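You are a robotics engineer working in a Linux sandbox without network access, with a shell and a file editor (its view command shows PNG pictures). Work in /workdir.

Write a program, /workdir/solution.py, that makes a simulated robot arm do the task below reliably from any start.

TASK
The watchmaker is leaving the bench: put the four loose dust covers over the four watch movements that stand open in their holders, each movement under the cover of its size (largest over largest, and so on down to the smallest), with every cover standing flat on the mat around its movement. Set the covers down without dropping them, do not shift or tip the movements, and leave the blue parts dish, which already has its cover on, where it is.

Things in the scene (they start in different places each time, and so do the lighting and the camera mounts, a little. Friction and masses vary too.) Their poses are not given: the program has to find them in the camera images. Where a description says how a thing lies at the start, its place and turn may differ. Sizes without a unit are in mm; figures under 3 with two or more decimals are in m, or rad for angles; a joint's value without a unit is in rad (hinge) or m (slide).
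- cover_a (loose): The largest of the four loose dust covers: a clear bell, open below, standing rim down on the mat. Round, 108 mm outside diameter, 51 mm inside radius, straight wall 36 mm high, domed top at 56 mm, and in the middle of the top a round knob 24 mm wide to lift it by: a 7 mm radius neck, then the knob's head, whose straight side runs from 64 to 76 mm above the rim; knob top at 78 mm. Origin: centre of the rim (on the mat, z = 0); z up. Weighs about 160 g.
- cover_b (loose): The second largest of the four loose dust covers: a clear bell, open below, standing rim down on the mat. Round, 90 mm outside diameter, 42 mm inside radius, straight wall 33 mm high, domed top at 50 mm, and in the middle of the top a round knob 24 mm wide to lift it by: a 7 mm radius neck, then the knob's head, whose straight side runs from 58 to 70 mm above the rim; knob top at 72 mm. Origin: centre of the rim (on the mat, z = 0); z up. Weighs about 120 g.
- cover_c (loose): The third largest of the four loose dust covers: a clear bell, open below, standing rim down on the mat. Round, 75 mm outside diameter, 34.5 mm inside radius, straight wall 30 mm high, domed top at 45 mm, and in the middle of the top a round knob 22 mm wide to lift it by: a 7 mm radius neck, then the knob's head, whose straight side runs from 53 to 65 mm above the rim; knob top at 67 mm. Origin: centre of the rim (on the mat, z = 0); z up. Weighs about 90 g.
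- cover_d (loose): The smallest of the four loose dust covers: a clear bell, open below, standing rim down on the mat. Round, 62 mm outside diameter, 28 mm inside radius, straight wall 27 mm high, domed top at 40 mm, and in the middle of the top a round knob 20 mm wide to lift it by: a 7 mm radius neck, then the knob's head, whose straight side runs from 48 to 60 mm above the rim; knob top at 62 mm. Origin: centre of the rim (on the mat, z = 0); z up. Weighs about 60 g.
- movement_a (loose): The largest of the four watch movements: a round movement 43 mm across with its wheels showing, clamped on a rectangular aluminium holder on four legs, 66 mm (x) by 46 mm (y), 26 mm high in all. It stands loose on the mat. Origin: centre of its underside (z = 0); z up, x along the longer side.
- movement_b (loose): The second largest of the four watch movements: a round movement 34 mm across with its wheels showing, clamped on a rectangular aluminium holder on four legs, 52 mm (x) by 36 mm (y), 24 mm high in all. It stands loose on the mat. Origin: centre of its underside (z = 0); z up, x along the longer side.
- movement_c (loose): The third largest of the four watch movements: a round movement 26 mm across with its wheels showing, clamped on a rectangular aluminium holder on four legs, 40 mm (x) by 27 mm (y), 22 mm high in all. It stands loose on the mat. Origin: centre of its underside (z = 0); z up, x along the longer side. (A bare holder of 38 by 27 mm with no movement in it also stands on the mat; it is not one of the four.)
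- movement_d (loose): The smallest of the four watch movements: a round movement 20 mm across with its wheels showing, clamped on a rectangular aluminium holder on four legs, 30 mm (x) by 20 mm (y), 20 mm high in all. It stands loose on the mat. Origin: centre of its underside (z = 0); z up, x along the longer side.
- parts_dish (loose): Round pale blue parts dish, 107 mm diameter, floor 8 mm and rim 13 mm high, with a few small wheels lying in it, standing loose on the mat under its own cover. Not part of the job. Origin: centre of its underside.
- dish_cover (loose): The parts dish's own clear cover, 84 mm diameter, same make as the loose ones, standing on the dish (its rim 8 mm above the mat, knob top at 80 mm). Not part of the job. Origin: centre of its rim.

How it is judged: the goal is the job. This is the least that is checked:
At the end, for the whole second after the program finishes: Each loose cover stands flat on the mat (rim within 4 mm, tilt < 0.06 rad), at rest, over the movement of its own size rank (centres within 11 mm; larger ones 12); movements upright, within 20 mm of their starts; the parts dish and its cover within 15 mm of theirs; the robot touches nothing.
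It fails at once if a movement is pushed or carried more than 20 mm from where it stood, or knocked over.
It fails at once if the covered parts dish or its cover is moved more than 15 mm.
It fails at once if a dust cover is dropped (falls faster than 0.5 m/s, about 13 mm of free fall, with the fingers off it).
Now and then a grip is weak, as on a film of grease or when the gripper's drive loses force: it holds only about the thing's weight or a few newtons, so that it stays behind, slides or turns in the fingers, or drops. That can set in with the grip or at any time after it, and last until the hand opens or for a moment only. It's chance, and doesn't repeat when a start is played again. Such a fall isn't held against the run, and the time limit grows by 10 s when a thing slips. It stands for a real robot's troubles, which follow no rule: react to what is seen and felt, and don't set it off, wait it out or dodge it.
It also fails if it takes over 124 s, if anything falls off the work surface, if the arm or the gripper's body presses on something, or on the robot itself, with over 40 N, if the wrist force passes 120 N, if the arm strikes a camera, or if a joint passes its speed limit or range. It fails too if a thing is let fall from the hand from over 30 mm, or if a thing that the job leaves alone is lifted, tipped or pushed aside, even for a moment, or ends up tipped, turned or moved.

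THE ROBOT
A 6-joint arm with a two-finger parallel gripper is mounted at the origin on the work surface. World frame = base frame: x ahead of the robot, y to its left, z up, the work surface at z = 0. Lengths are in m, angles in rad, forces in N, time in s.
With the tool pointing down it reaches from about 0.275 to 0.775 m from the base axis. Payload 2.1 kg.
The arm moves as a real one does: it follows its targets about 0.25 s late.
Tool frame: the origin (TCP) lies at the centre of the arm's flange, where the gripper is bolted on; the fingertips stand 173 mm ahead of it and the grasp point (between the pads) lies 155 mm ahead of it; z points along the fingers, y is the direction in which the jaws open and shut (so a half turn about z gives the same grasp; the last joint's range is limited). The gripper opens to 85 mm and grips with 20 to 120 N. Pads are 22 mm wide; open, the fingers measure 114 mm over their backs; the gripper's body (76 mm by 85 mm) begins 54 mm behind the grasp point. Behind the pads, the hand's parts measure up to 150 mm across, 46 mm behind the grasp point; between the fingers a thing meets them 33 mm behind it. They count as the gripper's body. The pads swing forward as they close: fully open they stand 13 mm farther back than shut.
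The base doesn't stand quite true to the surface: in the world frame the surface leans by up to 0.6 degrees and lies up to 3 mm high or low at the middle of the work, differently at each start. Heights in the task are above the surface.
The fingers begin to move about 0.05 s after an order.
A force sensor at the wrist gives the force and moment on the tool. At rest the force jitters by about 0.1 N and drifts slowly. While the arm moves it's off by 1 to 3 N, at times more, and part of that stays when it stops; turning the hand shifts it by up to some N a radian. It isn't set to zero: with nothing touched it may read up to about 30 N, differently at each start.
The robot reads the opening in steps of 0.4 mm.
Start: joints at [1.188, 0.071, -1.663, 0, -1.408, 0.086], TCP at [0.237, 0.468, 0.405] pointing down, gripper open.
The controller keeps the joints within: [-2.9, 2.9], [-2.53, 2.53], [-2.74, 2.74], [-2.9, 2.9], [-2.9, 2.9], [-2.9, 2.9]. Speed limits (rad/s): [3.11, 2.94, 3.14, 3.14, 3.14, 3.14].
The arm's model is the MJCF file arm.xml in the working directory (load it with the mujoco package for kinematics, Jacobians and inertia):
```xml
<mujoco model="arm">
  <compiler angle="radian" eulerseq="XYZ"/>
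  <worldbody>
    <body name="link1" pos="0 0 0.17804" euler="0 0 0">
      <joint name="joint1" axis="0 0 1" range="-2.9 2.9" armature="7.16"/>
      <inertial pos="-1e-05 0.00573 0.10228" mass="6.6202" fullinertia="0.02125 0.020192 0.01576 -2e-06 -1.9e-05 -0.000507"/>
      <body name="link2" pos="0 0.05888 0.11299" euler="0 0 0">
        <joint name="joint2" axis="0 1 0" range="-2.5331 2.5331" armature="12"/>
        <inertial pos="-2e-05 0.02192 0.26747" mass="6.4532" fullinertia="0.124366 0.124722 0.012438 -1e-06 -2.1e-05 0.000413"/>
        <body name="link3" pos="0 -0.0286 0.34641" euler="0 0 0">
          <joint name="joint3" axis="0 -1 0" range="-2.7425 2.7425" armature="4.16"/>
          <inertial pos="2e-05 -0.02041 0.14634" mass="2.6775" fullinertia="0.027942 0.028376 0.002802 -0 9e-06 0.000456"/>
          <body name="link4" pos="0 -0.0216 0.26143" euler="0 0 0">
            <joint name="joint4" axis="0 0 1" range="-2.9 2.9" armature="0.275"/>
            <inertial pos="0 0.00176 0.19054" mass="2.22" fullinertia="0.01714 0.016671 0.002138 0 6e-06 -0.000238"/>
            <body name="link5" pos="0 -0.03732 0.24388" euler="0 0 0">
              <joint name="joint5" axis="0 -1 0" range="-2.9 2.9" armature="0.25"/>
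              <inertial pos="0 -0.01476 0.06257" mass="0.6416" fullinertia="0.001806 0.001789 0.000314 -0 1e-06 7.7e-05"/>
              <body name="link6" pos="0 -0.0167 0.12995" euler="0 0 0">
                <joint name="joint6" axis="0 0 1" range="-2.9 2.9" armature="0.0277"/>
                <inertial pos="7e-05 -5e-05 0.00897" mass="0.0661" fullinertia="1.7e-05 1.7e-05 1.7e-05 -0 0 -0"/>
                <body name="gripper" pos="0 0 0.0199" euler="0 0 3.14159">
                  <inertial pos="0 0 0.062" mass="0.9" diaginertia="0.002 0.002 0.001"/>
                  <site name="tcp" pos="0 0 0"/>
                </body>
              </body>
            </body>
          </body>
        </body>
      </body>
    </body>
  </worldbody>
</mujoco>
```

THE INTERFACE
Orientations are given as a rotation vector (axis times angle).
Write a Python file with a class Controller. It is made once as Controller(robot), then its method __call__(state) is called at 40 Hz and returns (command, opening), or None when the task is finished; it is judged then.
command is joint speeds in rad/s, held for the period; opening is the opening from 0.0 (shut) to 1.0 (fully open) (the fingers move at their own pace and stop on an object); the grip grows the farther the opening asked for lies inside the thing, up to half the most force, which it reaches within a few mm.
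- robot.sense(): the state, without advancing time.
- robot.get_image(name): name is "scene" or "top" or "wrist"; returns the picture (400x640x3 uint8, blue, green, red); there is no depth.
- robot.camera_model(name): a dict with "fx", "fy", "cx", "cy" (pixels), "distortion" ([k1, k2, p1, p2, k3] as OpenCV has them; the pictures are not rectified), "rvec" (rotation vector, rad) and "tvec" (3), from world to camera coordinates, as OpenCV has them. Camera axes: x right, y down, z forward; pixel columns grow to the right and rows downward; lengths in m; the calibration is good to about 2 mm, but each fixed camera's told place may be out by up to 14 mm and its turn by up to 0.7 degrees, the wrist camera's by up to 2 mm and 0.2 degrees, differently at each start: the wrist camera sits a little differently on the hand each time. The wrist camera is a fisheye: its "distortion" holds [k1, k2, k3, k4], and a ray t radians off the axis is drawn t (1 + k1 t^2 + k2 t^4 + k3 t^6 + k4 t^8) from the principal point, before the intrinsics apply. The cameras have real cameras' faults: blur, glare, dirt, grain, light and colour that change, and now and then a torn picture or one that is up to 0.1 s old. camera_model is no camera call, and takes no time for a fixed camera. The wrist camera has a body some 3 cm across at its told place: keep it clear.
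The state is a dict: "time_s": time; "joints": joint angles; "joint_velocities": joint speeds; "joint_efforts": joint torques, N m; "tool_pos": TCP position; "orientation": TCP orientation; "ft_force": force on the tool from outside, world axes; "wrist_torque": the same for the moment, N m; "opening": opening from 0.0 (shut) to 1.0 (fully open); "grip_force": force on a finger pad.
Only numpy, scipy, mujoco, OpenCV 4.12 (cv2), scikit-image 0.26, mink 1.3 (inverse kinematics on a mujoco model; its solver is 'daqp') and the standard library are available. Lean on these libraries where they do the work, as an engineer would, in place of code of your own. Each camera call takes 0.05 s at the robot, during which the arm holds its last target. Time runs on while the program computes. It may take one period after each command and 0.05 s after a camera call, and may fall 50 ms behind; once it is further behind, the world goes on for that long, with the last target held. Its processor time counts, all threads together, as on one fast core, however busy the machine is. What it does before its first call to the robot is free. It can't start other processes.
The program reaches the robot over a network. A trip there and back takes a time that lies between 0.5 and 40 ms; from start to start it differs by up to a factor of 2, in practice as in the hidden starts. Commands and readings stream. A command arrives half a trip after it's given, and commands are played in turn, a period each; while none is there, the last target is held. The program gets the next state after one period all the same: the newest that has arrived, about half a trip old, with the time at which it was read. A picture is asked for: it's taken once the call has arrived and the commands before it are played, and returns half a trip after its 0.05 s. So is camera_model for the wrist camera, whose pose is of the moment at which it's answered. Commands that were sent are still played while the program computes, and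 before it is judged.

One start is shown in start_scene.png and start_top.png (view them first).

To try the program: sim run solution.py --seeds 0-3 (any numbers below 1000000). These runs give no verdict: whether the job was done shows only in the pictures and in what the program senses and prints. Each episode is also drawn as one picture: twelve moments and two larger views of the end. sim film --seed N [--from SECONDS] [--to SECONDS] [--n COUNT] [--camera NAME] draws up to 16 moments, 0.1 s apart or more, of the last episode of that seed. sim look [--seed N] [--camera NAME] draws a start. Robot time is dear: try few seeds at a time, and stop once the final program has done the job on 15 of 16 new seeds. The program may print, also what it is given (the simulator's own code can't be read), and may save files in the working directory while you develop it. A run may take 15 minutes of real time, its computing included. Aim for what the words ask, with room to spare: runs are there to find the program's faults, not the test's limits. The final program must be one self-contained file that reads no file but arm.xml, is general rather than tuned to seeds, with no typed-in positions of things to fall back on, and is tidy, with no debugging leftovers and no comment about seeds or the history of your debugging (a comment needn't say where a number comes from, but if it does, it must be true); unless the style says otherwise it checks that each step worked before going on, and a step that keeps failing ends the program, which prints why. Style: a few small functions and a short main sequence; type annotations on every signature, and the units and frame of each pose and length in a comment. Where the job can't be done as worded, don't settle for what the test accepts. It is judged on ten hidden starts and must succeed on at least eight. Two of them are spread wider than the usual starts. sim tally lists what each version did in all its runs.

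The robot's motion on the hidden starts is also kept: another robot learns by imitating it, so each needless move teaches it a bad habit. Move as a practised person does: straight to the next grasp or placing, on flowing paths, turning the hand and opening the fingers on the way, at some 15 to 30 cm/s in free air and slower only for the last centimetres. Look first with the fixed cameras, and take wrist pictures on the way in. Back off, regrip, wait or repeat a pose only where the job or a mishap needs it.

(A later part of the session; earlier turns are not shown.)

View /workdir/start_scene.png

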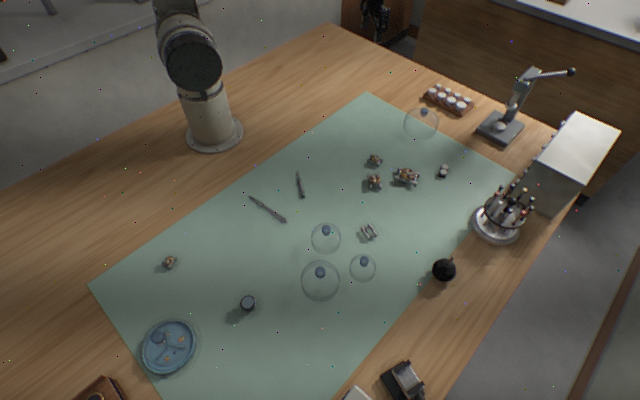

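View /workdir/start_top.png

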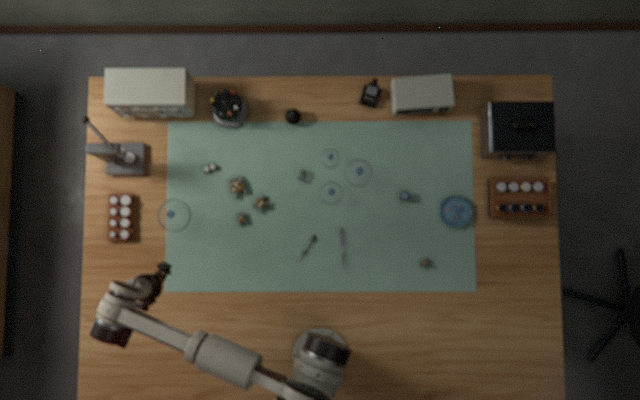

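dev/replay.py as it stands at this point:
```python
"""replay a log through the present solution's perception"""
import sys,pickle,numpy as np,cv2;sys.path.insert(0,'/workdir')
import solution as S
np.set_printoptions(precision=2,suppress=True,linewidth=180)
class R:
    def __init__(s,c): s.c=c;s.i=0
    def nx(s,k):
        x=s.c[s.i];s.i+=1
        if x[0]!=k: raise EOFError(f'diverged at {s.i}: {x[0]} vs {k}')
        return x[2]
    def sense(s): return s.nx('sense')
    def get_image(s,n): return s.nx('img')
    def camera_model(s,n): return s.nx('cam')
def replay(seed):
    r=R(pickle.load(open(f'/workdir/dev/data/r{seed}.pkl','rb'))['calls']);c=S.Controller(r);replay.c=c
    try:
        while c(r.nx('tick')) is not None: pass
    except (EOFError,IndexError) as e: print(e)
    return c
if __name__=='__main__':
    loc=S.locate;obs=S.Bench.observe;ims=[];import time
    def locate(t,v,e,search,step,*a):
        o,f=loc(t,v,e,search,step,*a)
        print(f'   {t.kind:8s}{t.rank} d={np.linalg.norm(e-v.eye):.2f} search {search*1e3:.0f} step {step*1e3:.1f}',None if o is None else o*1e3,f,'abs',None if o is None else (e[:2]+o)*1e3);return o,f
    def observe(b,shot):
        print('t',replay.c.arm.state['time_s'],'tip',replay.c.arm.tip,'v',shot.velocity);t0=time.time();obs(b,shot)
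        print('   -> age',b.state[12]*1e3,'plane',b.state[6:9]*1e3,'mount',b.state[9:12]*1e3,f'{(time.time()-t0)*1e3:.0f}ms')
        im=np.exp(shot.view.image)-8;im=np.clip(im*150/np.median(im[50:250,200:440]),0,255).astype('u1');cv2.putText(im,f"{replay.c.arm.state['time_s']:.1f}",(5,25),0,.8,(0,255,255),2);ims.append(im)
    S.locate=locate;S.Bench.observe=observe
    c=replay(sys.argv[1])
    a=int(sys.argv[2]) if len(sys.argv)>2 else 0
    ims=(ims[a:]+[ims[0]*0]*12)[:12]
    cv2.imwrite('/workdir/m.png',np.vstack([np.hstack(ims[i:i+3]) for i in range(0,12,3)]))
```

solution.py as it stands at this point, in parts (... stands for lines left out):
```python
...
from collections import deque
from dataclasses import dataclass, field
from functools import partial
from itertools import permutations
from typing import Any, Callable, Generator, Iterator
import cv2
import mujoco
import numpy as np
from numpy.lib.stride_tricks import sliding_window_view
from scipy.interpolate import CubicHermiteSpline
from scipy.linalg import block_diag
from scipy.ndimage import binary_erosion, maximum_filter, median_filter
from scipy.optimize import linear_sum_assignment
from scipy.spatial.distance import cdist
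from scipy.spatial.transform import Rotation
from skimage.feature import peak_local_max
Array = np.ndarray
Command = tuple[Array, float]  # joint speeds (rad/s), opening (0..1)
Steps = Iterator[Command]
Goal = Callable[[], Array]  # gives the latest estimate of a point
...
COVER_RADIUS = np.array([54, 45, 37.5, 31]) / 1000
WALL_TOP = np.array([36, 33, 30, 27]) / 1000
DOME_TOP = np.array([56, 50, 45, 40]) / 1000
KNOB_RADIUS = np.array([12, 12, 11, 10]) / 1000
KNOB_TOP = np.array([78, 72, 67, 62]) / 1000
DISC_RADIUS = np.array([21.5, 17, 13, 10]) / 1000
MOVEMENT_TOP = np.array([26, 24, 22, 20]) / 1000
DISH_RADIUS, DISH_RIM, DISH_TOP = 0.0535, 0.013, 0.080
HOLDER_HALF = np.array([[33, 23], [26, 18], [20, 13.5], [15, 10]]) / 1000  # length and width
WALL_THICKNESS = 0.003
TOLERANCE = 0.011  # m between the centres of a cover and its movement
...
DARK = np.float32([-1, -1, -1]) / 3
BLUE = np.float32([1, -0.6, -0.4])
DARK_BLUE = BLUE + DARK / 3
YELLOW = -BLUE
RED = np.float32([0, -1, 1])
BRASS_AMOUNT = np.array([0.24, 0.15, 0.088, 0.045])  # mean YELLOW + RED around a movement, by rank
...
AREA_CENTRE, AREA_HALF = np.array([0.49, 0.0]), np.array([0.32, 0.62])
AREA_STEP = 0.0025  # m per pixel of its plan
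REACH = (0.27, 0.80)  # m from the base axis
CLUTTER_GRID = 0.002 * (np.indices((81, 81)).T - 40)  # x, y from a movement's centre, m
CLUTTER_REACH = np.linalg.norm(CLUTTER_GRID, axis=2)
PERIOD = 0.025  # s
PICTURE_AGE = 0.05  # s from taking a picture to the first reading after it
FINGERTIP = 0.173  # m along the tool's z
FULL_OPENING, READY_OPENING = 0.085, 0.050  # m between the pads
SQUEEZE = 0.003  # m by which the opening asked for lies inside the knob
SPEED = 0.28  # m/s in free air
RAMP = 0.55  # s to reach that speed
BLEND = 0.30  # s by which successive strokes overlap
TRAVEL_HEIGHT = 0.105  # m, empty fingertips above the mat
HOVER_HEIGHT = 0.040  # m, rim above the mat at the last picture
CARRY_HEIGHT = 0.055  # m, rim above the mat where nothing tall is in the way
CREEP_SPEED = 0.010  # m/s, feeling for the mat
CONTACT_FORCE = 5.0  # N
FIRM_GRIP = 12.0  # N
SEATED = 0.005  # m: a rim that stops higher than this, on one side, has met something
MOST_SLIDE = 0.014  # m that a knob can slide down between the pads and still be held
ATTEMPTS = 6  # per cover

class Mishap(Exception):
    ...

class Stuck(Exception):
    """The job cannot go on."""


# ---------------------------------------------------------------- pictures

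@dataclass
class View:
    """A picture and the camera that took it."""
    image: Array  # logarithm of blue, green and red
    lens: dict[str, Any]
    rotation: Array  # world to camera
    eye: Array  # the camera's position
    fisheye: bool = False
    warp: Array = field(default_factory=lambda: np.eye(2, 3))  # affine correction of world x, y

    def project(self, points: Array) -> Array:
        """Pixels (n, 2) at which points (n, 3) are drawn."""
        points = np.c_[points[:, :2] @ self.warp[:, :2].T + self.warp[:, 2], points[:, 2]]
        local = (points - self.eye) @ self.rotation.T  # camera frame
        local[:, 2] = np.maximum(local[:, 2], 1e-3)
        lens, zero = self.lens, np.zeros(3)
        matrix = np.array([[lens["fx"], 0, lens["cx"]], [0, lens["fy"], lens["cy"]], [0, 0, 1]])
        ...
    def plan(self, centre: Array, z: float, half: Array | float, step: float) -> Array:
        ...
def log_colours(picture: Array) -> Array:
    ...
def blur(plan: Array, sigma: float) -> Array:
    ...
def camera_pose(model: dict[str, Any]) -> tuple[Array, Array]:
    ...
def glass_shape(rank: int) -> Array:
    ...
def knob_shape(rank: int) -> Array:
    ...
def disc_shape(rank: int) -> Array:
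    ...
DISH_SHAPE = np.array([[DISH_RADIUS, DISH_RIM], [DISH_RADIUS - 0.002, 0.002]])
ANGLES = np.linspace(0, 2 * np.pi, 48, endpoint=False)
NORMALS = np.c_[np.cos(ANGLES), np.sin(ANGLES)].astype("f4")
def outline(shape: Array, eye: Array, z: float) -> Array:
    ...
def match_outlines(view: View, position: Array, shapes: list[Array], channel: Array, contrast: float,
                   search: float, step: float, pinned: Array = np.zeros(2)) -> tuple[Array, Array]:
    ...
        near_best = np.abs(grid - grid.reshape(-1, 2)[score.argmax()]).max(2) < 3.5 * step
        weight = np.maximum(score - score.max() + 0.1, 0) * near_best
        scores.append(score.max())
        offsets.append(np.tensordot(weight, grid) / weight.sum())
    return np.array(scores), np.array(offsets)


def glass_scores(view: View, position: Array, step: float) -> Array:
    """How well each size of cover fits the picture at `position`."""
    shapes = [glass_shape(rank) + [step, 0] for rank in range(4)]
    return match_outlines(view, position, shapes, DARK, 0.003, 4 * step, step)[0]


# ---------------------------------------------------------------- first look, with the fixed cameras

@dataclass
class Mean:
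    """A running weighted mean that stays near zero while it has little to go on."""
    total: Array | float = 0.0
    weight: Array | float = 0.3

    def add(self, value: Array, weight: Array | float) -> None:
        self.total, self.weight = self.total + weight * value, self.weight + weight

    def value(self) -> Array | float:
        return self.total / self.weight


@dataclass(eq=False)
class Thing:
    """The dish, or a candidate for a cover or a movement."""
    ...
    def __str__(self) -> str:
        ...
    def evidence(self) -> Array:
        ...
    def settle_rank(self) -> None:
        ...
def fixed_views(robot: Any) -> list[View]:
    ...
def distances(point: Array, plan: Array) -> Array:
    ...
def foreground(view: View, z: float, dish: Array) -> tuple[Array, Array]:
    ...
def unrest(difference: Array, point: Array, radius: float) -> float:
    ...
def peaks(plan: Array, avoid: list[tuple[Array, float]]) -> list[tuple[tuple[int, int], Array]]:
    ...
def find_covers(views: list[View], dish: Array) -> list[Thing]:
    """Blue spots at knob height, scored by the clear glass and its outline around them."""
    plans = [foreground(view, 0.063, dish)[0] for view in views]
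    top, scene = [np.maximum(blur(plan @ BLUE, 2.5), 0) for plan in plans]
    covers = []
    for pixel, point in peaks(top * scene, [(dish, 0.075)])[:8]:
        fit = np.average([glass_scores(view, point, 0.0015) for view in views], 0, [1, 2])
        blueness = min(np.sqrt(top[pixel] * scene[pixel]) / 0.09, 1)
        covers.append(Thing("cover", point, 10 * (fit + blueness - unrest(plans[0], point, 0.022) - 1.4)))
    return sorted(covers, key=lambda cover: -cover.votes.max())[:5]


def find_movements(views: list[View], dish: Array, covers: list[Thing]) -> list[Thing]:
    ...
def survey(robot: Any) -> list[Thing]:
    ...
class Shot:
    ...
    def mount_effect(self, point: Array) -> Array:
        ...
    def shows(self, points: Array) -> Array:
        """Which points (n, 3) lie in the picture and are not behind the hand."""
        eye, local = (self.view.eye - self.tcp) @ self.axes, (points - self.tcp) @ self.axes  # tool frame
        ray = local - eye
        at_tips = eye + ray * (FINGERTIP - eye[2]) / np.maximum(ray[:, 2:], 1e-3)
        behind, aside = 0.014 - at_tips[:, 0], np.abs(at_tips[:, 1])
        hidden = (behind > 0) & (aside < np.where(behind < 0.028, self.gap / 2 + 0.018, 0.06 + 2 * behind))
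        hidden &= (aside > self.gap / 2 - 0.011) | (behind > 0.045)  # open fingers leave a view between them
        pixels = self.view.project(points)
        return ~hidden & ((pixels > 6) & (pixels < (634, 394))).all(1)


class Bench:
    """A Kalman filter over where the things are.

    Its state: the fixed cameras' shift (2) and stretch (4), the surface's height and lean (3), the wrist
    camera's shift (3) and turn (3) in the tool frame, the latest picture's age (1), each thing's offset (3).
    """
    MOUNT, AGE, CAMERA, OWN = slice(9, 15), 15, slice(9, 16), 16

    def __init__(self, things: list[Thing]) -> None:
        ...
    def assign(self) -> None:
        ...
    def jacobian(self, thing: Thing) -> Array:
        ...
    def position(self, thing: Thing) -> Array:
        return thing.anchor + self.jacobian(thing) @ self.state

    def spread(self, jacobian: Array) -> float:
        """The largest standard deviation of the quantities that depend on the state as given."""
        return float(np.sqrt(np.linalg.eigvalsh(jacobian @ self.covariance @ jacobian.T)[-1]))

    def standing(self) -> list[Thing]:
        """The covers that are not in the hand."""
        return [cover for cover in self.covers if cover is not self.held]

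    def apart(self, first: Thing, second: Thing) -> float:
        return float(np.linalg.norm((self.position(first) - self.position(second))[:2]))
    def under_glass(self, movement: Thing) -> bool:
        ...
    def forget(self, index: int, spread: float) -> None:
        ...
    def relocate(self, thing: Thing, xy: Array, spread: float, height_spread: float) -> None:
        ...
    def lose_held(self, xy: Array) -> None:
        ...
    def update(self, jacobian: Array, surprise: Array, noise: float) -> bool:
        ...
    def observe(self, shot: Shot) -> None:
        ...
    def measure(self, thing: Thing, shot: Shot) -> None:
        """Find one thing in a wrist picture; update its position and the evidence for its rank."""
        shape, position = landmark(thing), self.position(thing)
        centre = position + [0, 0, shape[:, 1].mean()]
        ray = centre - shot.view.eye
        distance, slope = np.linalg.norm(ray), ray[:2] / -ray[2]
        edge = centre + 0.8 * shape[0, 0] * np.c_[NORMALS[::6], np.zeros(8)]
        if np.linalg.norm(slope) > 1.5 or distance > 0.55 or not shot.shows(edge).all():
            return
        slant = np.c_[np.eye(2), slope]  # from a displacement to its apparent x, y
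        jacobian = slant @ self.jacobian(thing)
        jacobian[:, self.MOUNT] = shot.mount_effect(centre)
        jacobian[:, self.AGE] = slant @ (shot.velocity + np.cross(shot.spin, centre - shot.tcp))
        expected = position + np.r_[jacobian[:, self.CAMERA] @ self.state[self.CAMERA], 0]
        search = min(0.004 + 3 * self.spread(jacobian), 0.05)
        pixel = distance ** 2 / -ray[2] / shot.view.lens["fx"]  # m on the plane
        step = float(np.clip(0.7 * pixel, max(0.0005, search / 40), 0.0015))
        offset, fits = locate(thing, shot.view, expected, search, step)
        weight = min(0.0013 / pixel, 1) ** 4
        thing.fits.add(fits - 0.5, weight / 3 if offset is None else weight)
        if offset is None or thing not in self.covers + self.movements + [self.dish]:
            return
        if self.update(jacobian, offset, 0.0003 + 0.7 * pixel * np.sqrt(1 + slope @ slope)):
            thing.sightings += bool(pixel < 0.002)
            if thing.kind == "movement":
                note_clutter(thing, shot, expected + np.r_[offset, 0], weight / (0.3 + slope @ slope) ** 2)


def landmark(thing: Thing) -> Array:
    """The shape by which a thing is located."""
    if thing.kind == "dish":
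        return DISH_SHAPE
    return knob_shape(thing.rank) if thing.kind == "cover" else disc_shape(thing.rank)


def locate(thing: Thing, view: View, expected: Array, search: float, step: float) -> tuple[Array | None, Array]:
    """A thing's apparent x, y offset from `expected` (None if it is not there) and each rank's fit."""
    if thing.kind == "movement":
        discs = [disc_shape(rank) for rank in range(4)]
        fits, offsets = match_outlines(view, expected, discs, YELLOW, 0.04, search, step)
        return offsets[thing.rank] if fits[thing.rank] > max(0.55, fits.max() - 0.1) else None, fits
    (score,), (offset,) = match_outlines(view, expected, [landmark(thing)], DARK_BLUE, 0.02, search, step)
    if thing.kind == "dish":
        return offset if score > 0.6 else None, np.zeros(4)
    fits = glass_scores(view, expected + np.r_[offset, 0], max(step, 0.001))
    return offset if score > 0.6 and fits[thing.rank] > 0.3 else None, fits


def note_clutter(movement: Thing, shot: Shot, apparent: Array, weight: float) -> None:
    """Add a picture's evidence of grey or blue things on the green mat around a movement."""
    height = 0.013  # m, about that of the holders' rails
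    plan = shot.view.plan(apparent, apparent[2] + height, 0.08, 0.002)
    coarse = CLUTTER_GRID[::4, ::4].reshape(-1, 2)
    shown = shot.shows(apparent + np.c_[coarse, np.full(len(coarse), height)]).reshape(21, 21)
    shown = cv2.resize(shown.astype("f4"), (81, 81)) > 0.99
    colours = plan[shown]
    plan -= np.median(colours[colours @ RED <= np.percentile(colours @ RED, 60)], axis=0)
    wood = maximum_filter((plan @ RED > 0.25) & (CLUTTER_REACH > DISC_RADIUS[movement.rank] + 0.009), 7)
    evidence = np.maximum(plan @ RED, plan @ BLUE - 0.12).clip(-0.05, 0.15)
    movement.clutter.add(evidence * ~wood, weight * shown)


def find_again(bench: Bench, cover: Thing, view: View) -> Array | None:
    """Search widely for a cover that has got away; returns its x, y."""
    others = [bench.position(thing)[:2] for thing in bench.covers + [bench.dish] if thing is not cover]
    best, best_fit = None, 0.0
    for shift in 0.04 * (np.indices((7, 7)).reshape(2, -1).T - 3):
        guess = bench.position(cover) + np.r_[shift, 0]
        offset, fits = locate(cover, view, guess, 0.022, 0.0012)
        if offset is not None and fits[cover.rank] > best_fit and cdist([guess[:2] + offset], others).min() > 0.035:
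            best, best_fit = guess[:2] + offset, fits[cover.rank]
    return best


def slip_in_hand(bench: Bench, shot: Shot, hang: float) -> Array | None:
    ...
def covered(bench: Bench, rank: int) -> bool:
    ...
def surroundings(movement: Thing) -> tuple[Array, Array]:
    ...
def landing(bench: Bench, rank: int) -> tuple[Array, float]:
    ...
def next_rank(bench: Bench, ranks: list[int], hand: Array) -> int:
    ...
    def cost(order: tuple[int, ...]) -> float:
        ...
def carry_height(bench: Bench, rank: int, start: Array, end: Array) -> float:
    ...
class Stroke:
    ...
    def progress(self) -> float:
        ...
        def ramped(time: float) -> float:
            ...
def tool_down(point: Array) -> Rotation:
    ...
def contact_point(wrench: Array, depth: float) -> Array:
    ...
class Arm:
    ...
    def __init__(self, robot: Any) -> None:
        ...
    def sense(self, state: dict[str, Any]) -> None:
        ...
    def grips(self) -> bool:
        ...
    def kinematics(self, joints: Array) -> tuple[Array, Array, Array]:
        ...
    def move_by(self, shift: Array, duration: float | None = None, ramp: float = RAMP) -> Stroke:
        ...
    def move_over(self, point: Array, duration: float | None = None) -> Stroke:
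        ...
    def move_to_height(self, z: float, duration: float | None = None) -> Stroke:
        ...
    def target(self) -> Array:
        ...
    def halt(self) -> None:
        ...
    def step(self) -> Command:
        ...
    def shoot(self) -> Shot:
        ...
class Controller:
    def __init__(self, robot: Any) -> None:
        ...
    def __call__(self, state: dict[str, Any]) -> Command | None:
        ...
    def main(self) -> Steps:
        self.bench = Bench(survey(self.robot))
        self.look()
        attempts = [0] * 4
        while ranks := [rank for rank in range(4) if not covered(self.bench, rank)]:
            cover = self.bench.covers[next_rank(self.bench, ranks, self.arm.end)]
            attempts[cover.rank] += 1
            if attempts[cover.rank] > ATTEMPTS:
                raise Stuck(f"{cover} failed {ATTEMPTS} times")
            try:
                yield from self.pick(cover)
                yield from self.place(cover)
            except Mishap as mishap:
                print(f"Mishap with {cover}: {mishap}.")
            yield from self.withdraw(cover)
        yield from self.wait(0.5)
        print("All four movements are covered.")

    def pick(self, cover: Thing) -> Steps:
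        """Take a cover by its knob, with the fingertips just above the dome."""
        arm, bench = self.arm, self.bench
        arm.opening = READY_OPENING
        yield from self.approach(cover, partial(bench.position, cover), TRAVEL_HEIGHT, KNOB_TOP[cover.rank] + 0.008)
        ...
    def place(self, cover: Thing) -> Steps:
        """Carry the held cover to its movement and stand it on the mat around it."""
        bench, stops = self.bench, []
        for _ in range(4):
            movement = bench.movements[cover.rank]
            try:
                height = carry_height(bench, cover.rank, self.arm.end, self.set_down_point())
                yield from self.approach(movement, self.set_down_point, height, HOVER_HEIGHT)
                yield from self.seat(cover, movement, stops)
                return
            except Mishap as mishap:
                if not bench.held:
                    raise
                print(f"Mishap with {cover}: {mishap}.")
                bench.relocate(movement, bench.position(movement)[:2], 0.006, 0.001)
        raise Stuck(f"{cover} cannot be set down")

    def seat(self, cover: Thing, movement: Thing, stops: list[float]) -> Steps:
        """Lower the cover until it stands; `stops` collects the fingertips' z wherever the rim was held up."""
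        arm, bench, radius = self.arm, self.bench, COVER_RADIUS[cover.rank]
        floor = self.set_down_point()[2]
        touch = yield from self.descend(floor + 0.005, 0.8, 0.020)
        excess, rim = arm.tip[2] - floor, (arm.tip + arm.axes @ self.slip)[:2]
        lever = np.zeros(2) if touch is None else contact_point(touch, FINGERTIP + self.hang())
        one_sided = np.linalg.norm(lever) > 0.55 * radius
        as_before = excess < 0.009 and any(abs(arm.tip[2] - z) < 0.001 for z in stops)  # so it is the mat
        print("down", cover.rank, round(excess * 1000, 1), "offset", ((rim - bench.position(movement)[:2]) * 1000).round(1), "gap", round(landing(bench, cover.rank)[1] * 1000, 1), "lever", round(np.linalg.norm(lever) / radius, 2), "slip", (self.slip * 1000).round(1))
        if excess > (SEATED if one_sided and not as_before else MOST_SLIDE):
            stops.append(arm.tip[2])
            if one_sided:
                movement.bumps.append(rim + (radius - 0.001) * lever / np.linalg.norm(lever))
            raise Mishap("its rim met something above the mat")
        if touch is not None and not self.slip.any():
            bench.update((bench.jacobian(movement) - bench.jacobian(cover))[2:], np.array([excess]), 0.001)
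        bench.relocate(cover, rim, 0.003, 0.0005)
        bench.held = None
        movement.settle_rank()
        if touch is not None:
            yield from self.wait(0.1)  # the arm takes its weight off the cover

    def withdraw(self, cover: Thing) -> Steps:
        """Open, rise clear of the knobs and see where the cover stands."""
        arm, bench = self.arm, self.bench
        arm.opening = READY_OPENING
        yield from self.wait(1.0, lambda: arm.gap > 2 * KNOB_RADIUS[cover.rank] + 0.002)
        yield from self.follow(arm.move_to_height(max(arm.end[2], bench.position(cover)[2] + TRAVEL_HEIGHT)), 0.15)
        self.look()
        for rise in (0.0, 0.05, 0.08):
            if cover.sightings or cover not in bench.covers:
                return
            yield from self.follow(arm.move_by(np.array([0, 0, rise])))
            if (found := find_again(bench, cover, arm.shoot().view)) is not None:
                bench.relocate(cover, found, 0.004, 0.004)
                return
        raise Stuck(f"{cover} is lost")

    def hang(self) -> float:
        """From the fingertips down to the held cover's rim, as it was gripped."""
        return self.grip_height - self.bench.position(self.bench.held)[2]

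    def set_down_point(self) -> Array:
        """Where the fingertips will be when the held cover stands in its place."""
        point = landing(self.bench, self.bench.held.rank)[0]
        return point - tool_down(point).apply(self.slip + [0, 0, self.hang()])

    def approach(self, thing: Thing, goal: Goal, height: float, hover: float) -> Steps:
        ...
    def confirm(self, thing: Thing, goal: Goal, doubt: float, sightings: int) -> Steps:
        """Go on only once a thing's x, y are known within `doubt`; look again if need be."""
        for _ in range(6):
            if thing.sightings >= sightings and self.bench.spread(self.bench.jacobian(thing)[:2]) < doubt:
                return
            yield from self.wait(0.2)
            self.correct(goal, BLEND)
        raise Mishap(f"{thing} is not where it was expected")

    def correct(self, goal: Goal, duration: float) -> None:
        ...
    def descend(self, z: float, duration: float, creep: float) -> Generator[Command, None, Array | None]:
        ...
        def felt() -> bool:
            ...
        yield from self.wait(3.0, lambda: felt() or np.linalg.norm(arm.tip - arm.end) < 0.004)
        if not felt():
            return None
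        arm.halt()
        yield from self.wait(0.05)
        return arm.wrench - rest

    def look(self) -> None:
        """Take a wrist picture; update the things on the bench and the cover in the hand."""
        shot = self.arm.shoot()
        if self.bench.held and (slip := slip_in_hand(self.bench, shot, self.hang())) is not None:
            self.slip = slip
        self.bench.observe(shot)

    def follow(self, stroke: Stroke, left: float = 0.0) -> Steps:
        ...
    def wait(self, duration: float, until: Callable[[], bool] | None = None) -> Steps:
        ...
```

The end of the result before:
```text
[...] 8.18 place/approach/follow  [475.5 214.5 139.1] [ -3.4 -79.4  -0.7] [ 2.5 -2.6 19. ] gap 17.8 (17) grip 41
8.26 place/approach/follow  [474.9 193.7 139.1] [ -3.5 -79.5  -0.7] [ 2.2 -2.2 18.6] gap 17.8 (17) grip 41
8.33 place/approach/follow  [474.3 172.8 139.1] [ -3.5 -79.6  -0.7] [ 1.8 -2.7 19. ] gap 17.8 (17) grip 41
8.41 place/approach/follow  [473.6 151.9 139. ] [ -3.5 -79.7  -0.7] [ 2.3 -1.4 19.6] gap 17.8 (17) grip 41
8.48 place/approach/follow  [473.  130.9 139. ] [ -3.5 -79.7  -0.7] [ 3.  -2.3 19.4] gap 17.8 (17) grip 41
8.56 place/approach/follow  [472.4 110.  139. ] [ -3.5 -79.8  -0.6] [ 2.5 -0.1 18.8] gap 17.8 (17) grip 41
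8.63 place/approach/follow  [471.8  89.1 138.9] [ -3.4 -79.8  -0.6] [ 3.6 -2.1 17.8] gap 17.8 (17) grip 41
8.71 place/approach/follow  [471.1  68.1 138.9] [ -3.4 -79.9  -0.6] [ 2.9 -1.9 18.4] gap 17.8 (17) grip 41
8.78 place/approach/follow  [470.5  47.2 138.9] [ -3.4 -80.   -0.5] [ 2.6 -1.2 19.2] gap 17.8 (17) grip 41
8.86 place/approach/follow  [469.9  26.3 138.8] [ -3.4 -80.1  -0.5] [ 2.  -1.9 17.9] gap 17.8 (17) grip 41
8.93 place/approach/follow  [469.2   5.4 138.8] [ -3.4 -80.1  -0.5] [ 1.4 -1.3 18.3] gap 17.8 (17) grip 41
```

```bash
cd /workdir && python - <<'P'
s=open('solution.py').read()
def rep(a,b):
    global s
    assert s.count(a)==1,(s.count(a),a)
    s=s.replace(a,b)
# disc matcher + knob/glass discord
rep('''def glass_scores(view: View, position: Array, step: float) -> Array:
    """How well each size of cover fits the picture at `position`."""
    shapes = [glass_shape(rank) + [step, 0] for rank in range(4)]
    return match_outlines(view, position, shapes, DARK, 0.003, 4 * step, step)[0]
''','''def match_glass(view: View, position: Array, step: float) -> tuple[Array, Array]:
    """How well each size of cover fits the picture close to `position`, and at what x, y offset."""
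    shapes = [glass_shape(rank) + [step, 0] for rank in range(4)]
    return match_outlines(view, position, shapes, DARK, 0.003, 4 * step, step)
''')
rep("[glass_scores(view, point, 0.0015) for view in views]","[match_glass(view, point, 0.0015)[0] for view in views]")
rep('''def locate(thing: Thing, view: View, expected: Array, search: float, step: float) -> tuple[Array | None, Array]:
    """A thing's apparent x, y offset from `expected` (None if it is not there) and each rank's fit."""
    if thing.kind == "movement":
        discs = [disc_shape(rank) for rank in range(4)]
        fits, offsets = match_outlines(view, expected, discs, YELLOW, 0.04, search, step)
        return offsets[thing.rank] if fits[thing.rank] > max(0.55, fits.max() - 0.1) else None, fits
    (score,), (offset,) = match_outlines(view, expected, [landmark(thing)], DARK_BLUE, 0.02, search, step)
    if thing.kind == "dish":
        return offset if score > 0.6 else None, np.zeros(4)
    fits = glass_scores(view, expected + np.r_[offset, 0], max(step, 0.001))
    return offset if score > 0.6 and fits[thing.rank] > 0.3 else None, fits
''','''def locate(thing: Thing, view: View, expected: Array, search: float, step: float) -> Match:
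    """Look for a thing within `search` of `expected`."""
    if thing.kind == "movement":
        discs = [disc_shape(rank) for rank in range(4)]
        fits, offsets = match_outlines(view, expected, discs, YELLOW, 0.02, search, step)
        return Match(fits[thing.rank] > max(0.6, fits.max() - 0.1), offsets[thing.rank], fits - 0.6)
    (score,), (offset,) = match_outlines(view, expected, [landmark(thing)], DARK_BLUE, 0.02, search, step)
    if thing.kind == "dish":
        return Match(score > 0.6, offset, np.zeros(4))
    fits, discords = match_glass(view, expected + np.r_[offset, 0], max(step, 0.001))
    doubt = max(np.linalg.norm(discords[thing.rank]) - 0.0015, 0)
    return Match(score > 0.6 and fits[thing.rank] > 0.3, offset, fits - 0.5, doubt)
''')
rep('''class Bench:
''','''@dataclass
class Match:
    """The result of looking for a thing in a wrist picture."""
    found: bool
    offset: Array  # apparent x, y from where it was expected
    fits: Array  # for each rank; negative speaks against it
    doubt: float = 0.0  # m by which its parts disagree about the offset


class Bench:
''')
rep('''        offset, fits = locate(thing, shot.view, expected, search, step)
        weight = min(0.0013 / pixel, 1) ** 4
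        thing.fits.add(fits - 0.5, weight / 3 if offset is None else weight)
        if offset is None or thing not in self.covers + self.movements + [self.dish]:
            return
        if self.update(jacobian, offset, 0.0003 + 0.7 * pixel * np.sqrt(1 + slope @ slope)):
            thing.sightings += bool(pixel < 0.002)
            if thing.kind == "movement":
                note_clutter(thing, shot, expected + np.r_[offset, 0], weight / (0.3 + slope @ slope) ** 2)
''','''        match = locate(thing, shot.view, expected, search, step)
        weight = min(0.0013 / pixel, 1) ** 4
        thing.fits.add(match.fits, weight if match.found else weight / 3)
        if not match.found or not self.counts(thing):
            return
        if self.update(jacobian, match.offset, 0.0003 + 0.7 * pixel * np.sqrt(1 + slope @ slope) + match.doubt):
            thing.sightings += bool(pixel < 0.002)
            if thing.kind == "movement":
                note_clutter(thing, shot, expected + np.r_[match.offset, 0], weight / (0.3 + slope @ slope) ** 2)
''')
rep('''    def standing(self)''','''    def counts(self, thing: Thing) -> bool:
        """Whether a candidate is taken to be real."""
        return thing in self.covers + self.movements + [self.dish]

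    def standing(self)''')
rep('''    best, best_fit = None, 0.0
    for shift in 0.04 * (np.indices((7, 7)).reshape(2, -1).T - 3):
        guess = bench.position(cover) + np.r_[shift, 0]
        offset, fits = locate(cover, view, guess, 0.022, 0.0012)
        if offset is not None and fits[cover.rank] > best_fit and cdist([guess[:2] + offset], others).min() > 0.035:
            best, best_fit = guess[:2] + offset, fits[cover.rank]
    return best
''','''    best, best_fit = None, -np.inf
    for shift in 0.04 * (np.indices((7, 7)).reshape(2, -1).T - 3):
        guess = bench.position(cover) + np.r_[shift, 0]
        match = locate(cover, view, guess, 0.022, 0.0012)
        point = guess[:2] + match.offset
        if match.found and match.fits[cover.rank] > best_fit and cdist([point], others).min() > 0.035:
            best, best_fit = point, match.fits[cover.rank]
    return best
''')
# clutter
rep("behind < 0.028","behind < 0.022")
rep('''    wood = maximum_filter((plan @ RED > 0.25) & (CLUTTER_REACH > DISC_RADIUS[movement.rank] + 0.009), 7)
    evidence = np.maximum(plan @ RED, plan @ BLUE - 0.12).clip(-0.05, 0.15)
    movement.clutter.add(evidence * ~wood, weight * shown)
''','''    wood = maximum_filter((plan @ YELLOW > 0.15) & (CLUTTER_REACH > DISC_RADIUS[movement.rank] + 0.009), 7)
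    shade = plan @ DARK
    sharpness = np.sqrt(np.abs(blur(shade ** 2, 1.5) - blur(shade, 1.5) ** 2))  # smudges on the lens have no edges
    evidence = np.maximum(plan @ RED, plan @ BLUE - 0.12).clip(-0.05, 0.15) * (sharpness / 0.05).clip(max=1)
    movement.clutter.add(evidence * ~wood, weight * shown)
''')
# searching
rep('''                print(f"Mishap with {cover}: {mishap}.")
                bench.relocate(movement, bench.position(movement)[:2], 0.006, 0.001)
''','''                print(f"Mishap with {cover}: {mishap}.")
''')
rep('''            raise Mishap("its rim met something above the mat")''','''            bench.relocate(movement, bench.position(movement)[:2], 0.006, 0.001)
            raise Mishap("its rim met something above the mat")''')
rep('''        self.look()
        for rise in (0.0, 0.05, 0.08):
            if cover.sightings or cover not in bench.covers:
                return
            yield from self.follow(arm.move_by(np.array([0, 0, rise])))
            if (found := find_again(bench, cover, arm.shoot().view)) is not None:
                bench.relocate(cover, found, 0.004, 0.004)
                return
        raise Stuck(f"{cover} is lost")
''','''        self.look()
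        if not cover.sightings:
            yield from self.search(cover)

    def search(self, thing: Thing) -> Steps:
        """Look for a thing from above and from both sides: it may have moved, or be behind dirt on the lens."""
        arm, bench = self.arm, self.bench
        spot = bench.position(thing)
        for aside, height in SEARCH_VIEWS:
            if thing.sightings or not bench.counts(thing):
                return
            yield from self.follow(arm.move_to_height(spot[2] + height + (self.hang() if bench.held else 0)), BLEND)
            yield from self.follow(arm.move_over(spot + tool_down(spot).apply([0, aside, 0])))
            shot = self.look()
            if thing.kind == "cover" and not thing.sightings:
                if (found := find_again(bench, thing, shot.view)) is not None:
                    bench.relocate(thing, found, 0.004, 0.004)
                    bench.measure(thing, shot)
        if bench.counts(thing) and not thing.sightings:
            raise Stuck(f"{thing} cannot be found")
''')
rep('''        for _ in range(6):
            if thing.sightings >= sightings and self.bench.spread(self.bench.jacobian(thing)[:2]) < doubt:
                return
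            yield from self.wait(0.2)
            self.correct(goal, BLEND)
        raise Mishap(f"{thing} is not where it was expected")
''','''        bench = self.bench
        for _ in range(4):
            if thing.sightings >= sightings and bench.spread(bench.jacobian(thing)[:2]) < doubt:
                return
            yield from self.wait(0.2)
            self.correct(goal, BLEND)
        bench.relocate(thing, bench.position(thing)[:2], 0.010, 0.002)
        yield from self.search(thing)
        raise Mishap(f"{thing} had to be searched for")
''')
rep('''    def look(self) -> None:''','''    def look(self) -> Shot:''')
rep('''        self.bench.observe(shot)
''','''        self.bench.observe(shot)
        return shot
''')
rep('''CREEP_SPEED =''','''SEARCH_VIEWS = ((0.0, 0.115), (0.07, 0.115), (-0.07, 0.115), (0.0, 0.22))  # m along the tool's y, m above the mat
CREEP_SPEED =''')
open('solution.py','w').write(s)
r=open('dev/replay.py').read()
r=r.replace("o,f=loc(t,v,e,search,step,*a)","mm=loc(t,v,e,search,step,*a);o=mm.offset if mm.found else None;f=np.r_[mm.fits,mm.doubt*1e3]").replace(";return o,f",";return mm")
open('dev/replay.py','w').write(r)
P
for s in 100 101 102 103 104 105 106 107 12 17 22 24; do echo $s; python dev/replay.py $s | grep "Mishap\|down\|diverg\|Stop\|All\|Error"; done
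```

```text
100
down 3 6.1 offset [ 0.5 -1.2] gap 86.7 lever 0.3 slip [0. 0. 0.]
diverged at 427: img vs tick
101
down 1 0.7 offset [0.4 0.1] gap 92.7 lever 0.35 slip [0. 0. 0.]
down 0 0.5 offset [ 3.3 -8.2] gap 2.6 lever 0.29 slip [0. 0. 0.]
down 2 -1.1 offset [ 0.5 -0.3] gap 27.2 lever 0.05 slip [0. 0. 0.]
down 3 -1.1 offset [0.4 0.4] gap 130.3 lever 0.31 slip [0. 0. 0.]
All four movements are covered.
102
down 1 0.5 offset [ 1.  -0.4] gap 8.7 lever 0.14 slip [0. 0. 0.]
down 3 0.4 offset [0.  0.2] gap 168.7 lever 0.32 slip [0. 0. 0.]
down 0 1.3 offset [ 8.3 -0.3] gap 4.0 lever 0.13 slip [0. 0. 0.]
down 2 0.4 offset [ 0.2 -0.1] gap 54.0 lever 0.26 slip [0. 0. 0.]
All four movements are covered.
103
Mishap with cover d: it slipped from the fingers.
diverged at 347: tick vs img
104
down 1 -2.3 offset [0.3 0.3] gap 102.8 lever 0.1 slip [0. 0. 0.]
down 2 0.4 offset [0.3 0.2] gap 63.7 lever 0.28 slip [0. 0. 0.]
down 0 -0.8 offset [0.3 7.8] gap 2.5 lever 0.33 slip [0. 0. 0.]
down 3 0.7 offset [ 0.3 -0.3] gap 166.8 lever 0.34 slip [0. 0. 0.]
All four movements are covered.
105
down 2 0.6 offset [0.4 0.2] gap 28.0 lever 0.17 slip [0. 0. 0.]
down 1 3.3 offset [ 0.4 -0.2] gap 120.5 lever 0.23 slip [0.  0.  4.4]
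down 0 -1.3 offset [0.8 0.2] gap 24.1 lever 0.42 slip [0. 0. 0.]
down 3 -1.4 offset [0.5 0.2] gap 67.9 lever 0.44 slip [0. 0. 0.]
All four movements are covered.
106
down 1 -1.7 offset [0.4 0.3] gap 11.0 lever 0.13 slip [0. 0. 0.]
down 3 -0.0 offset [0.4 0.1] gap 125.8 lever 0.48 slip [0. 0. 0.]
Mishap with cover c: it slipped from the fingers.
Mishap with cover c: it slipped from the fingers.
down 2 0.2 offset [ 0.5 -0.2] gap 61.0 lever 0.07 slip [0. 0. 0.]
down 0 -0.4 offset [0.3 0.3] gap 40.6 lever 0.14 slip [0. 0. 0.]
All four movements are covered.
107
down 3 2.9 offset [ 0.3 -0.3] gap 50.0 lever 0.21 slip [0. 0. 0.]
down 1 -3.7 offset [ 1.2 -2. ] gap 6.0 lever 0.12 slip [0. 0. 0.]
down 2 0.1 offset [0.4 5.2] gap 6.0 lever 0.31 slip [0. 0. 0.]
down 0 0.3 offset [0.3 0.1] gap 60.5 lever 0.29 slip [0. 0. 0.]
All four movements are covered.
12
diverged at 323: img vs tick
17
down 2 0.5 offset [0.3 0.1] gap 13.1 lever 0.27 slip [0. 0. 0.]
down 0 0.8 offset [ 0.6 -0.3] gap 60.4 lever 0.63 slip [0. 0. 0.]
down 1 0.2 offset [0.6 0.2] gap 47.2 lever 0.43 slip [0. 0. 0.]
diverged at 1107: img vs tick
22
down 2 0.6 offset [0.1 0.4] gap 15.9 lever 0.32 slip [0. 0. 0.]
diverged at 519: img vs tick
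24
diverged at 255: img vs tick
```

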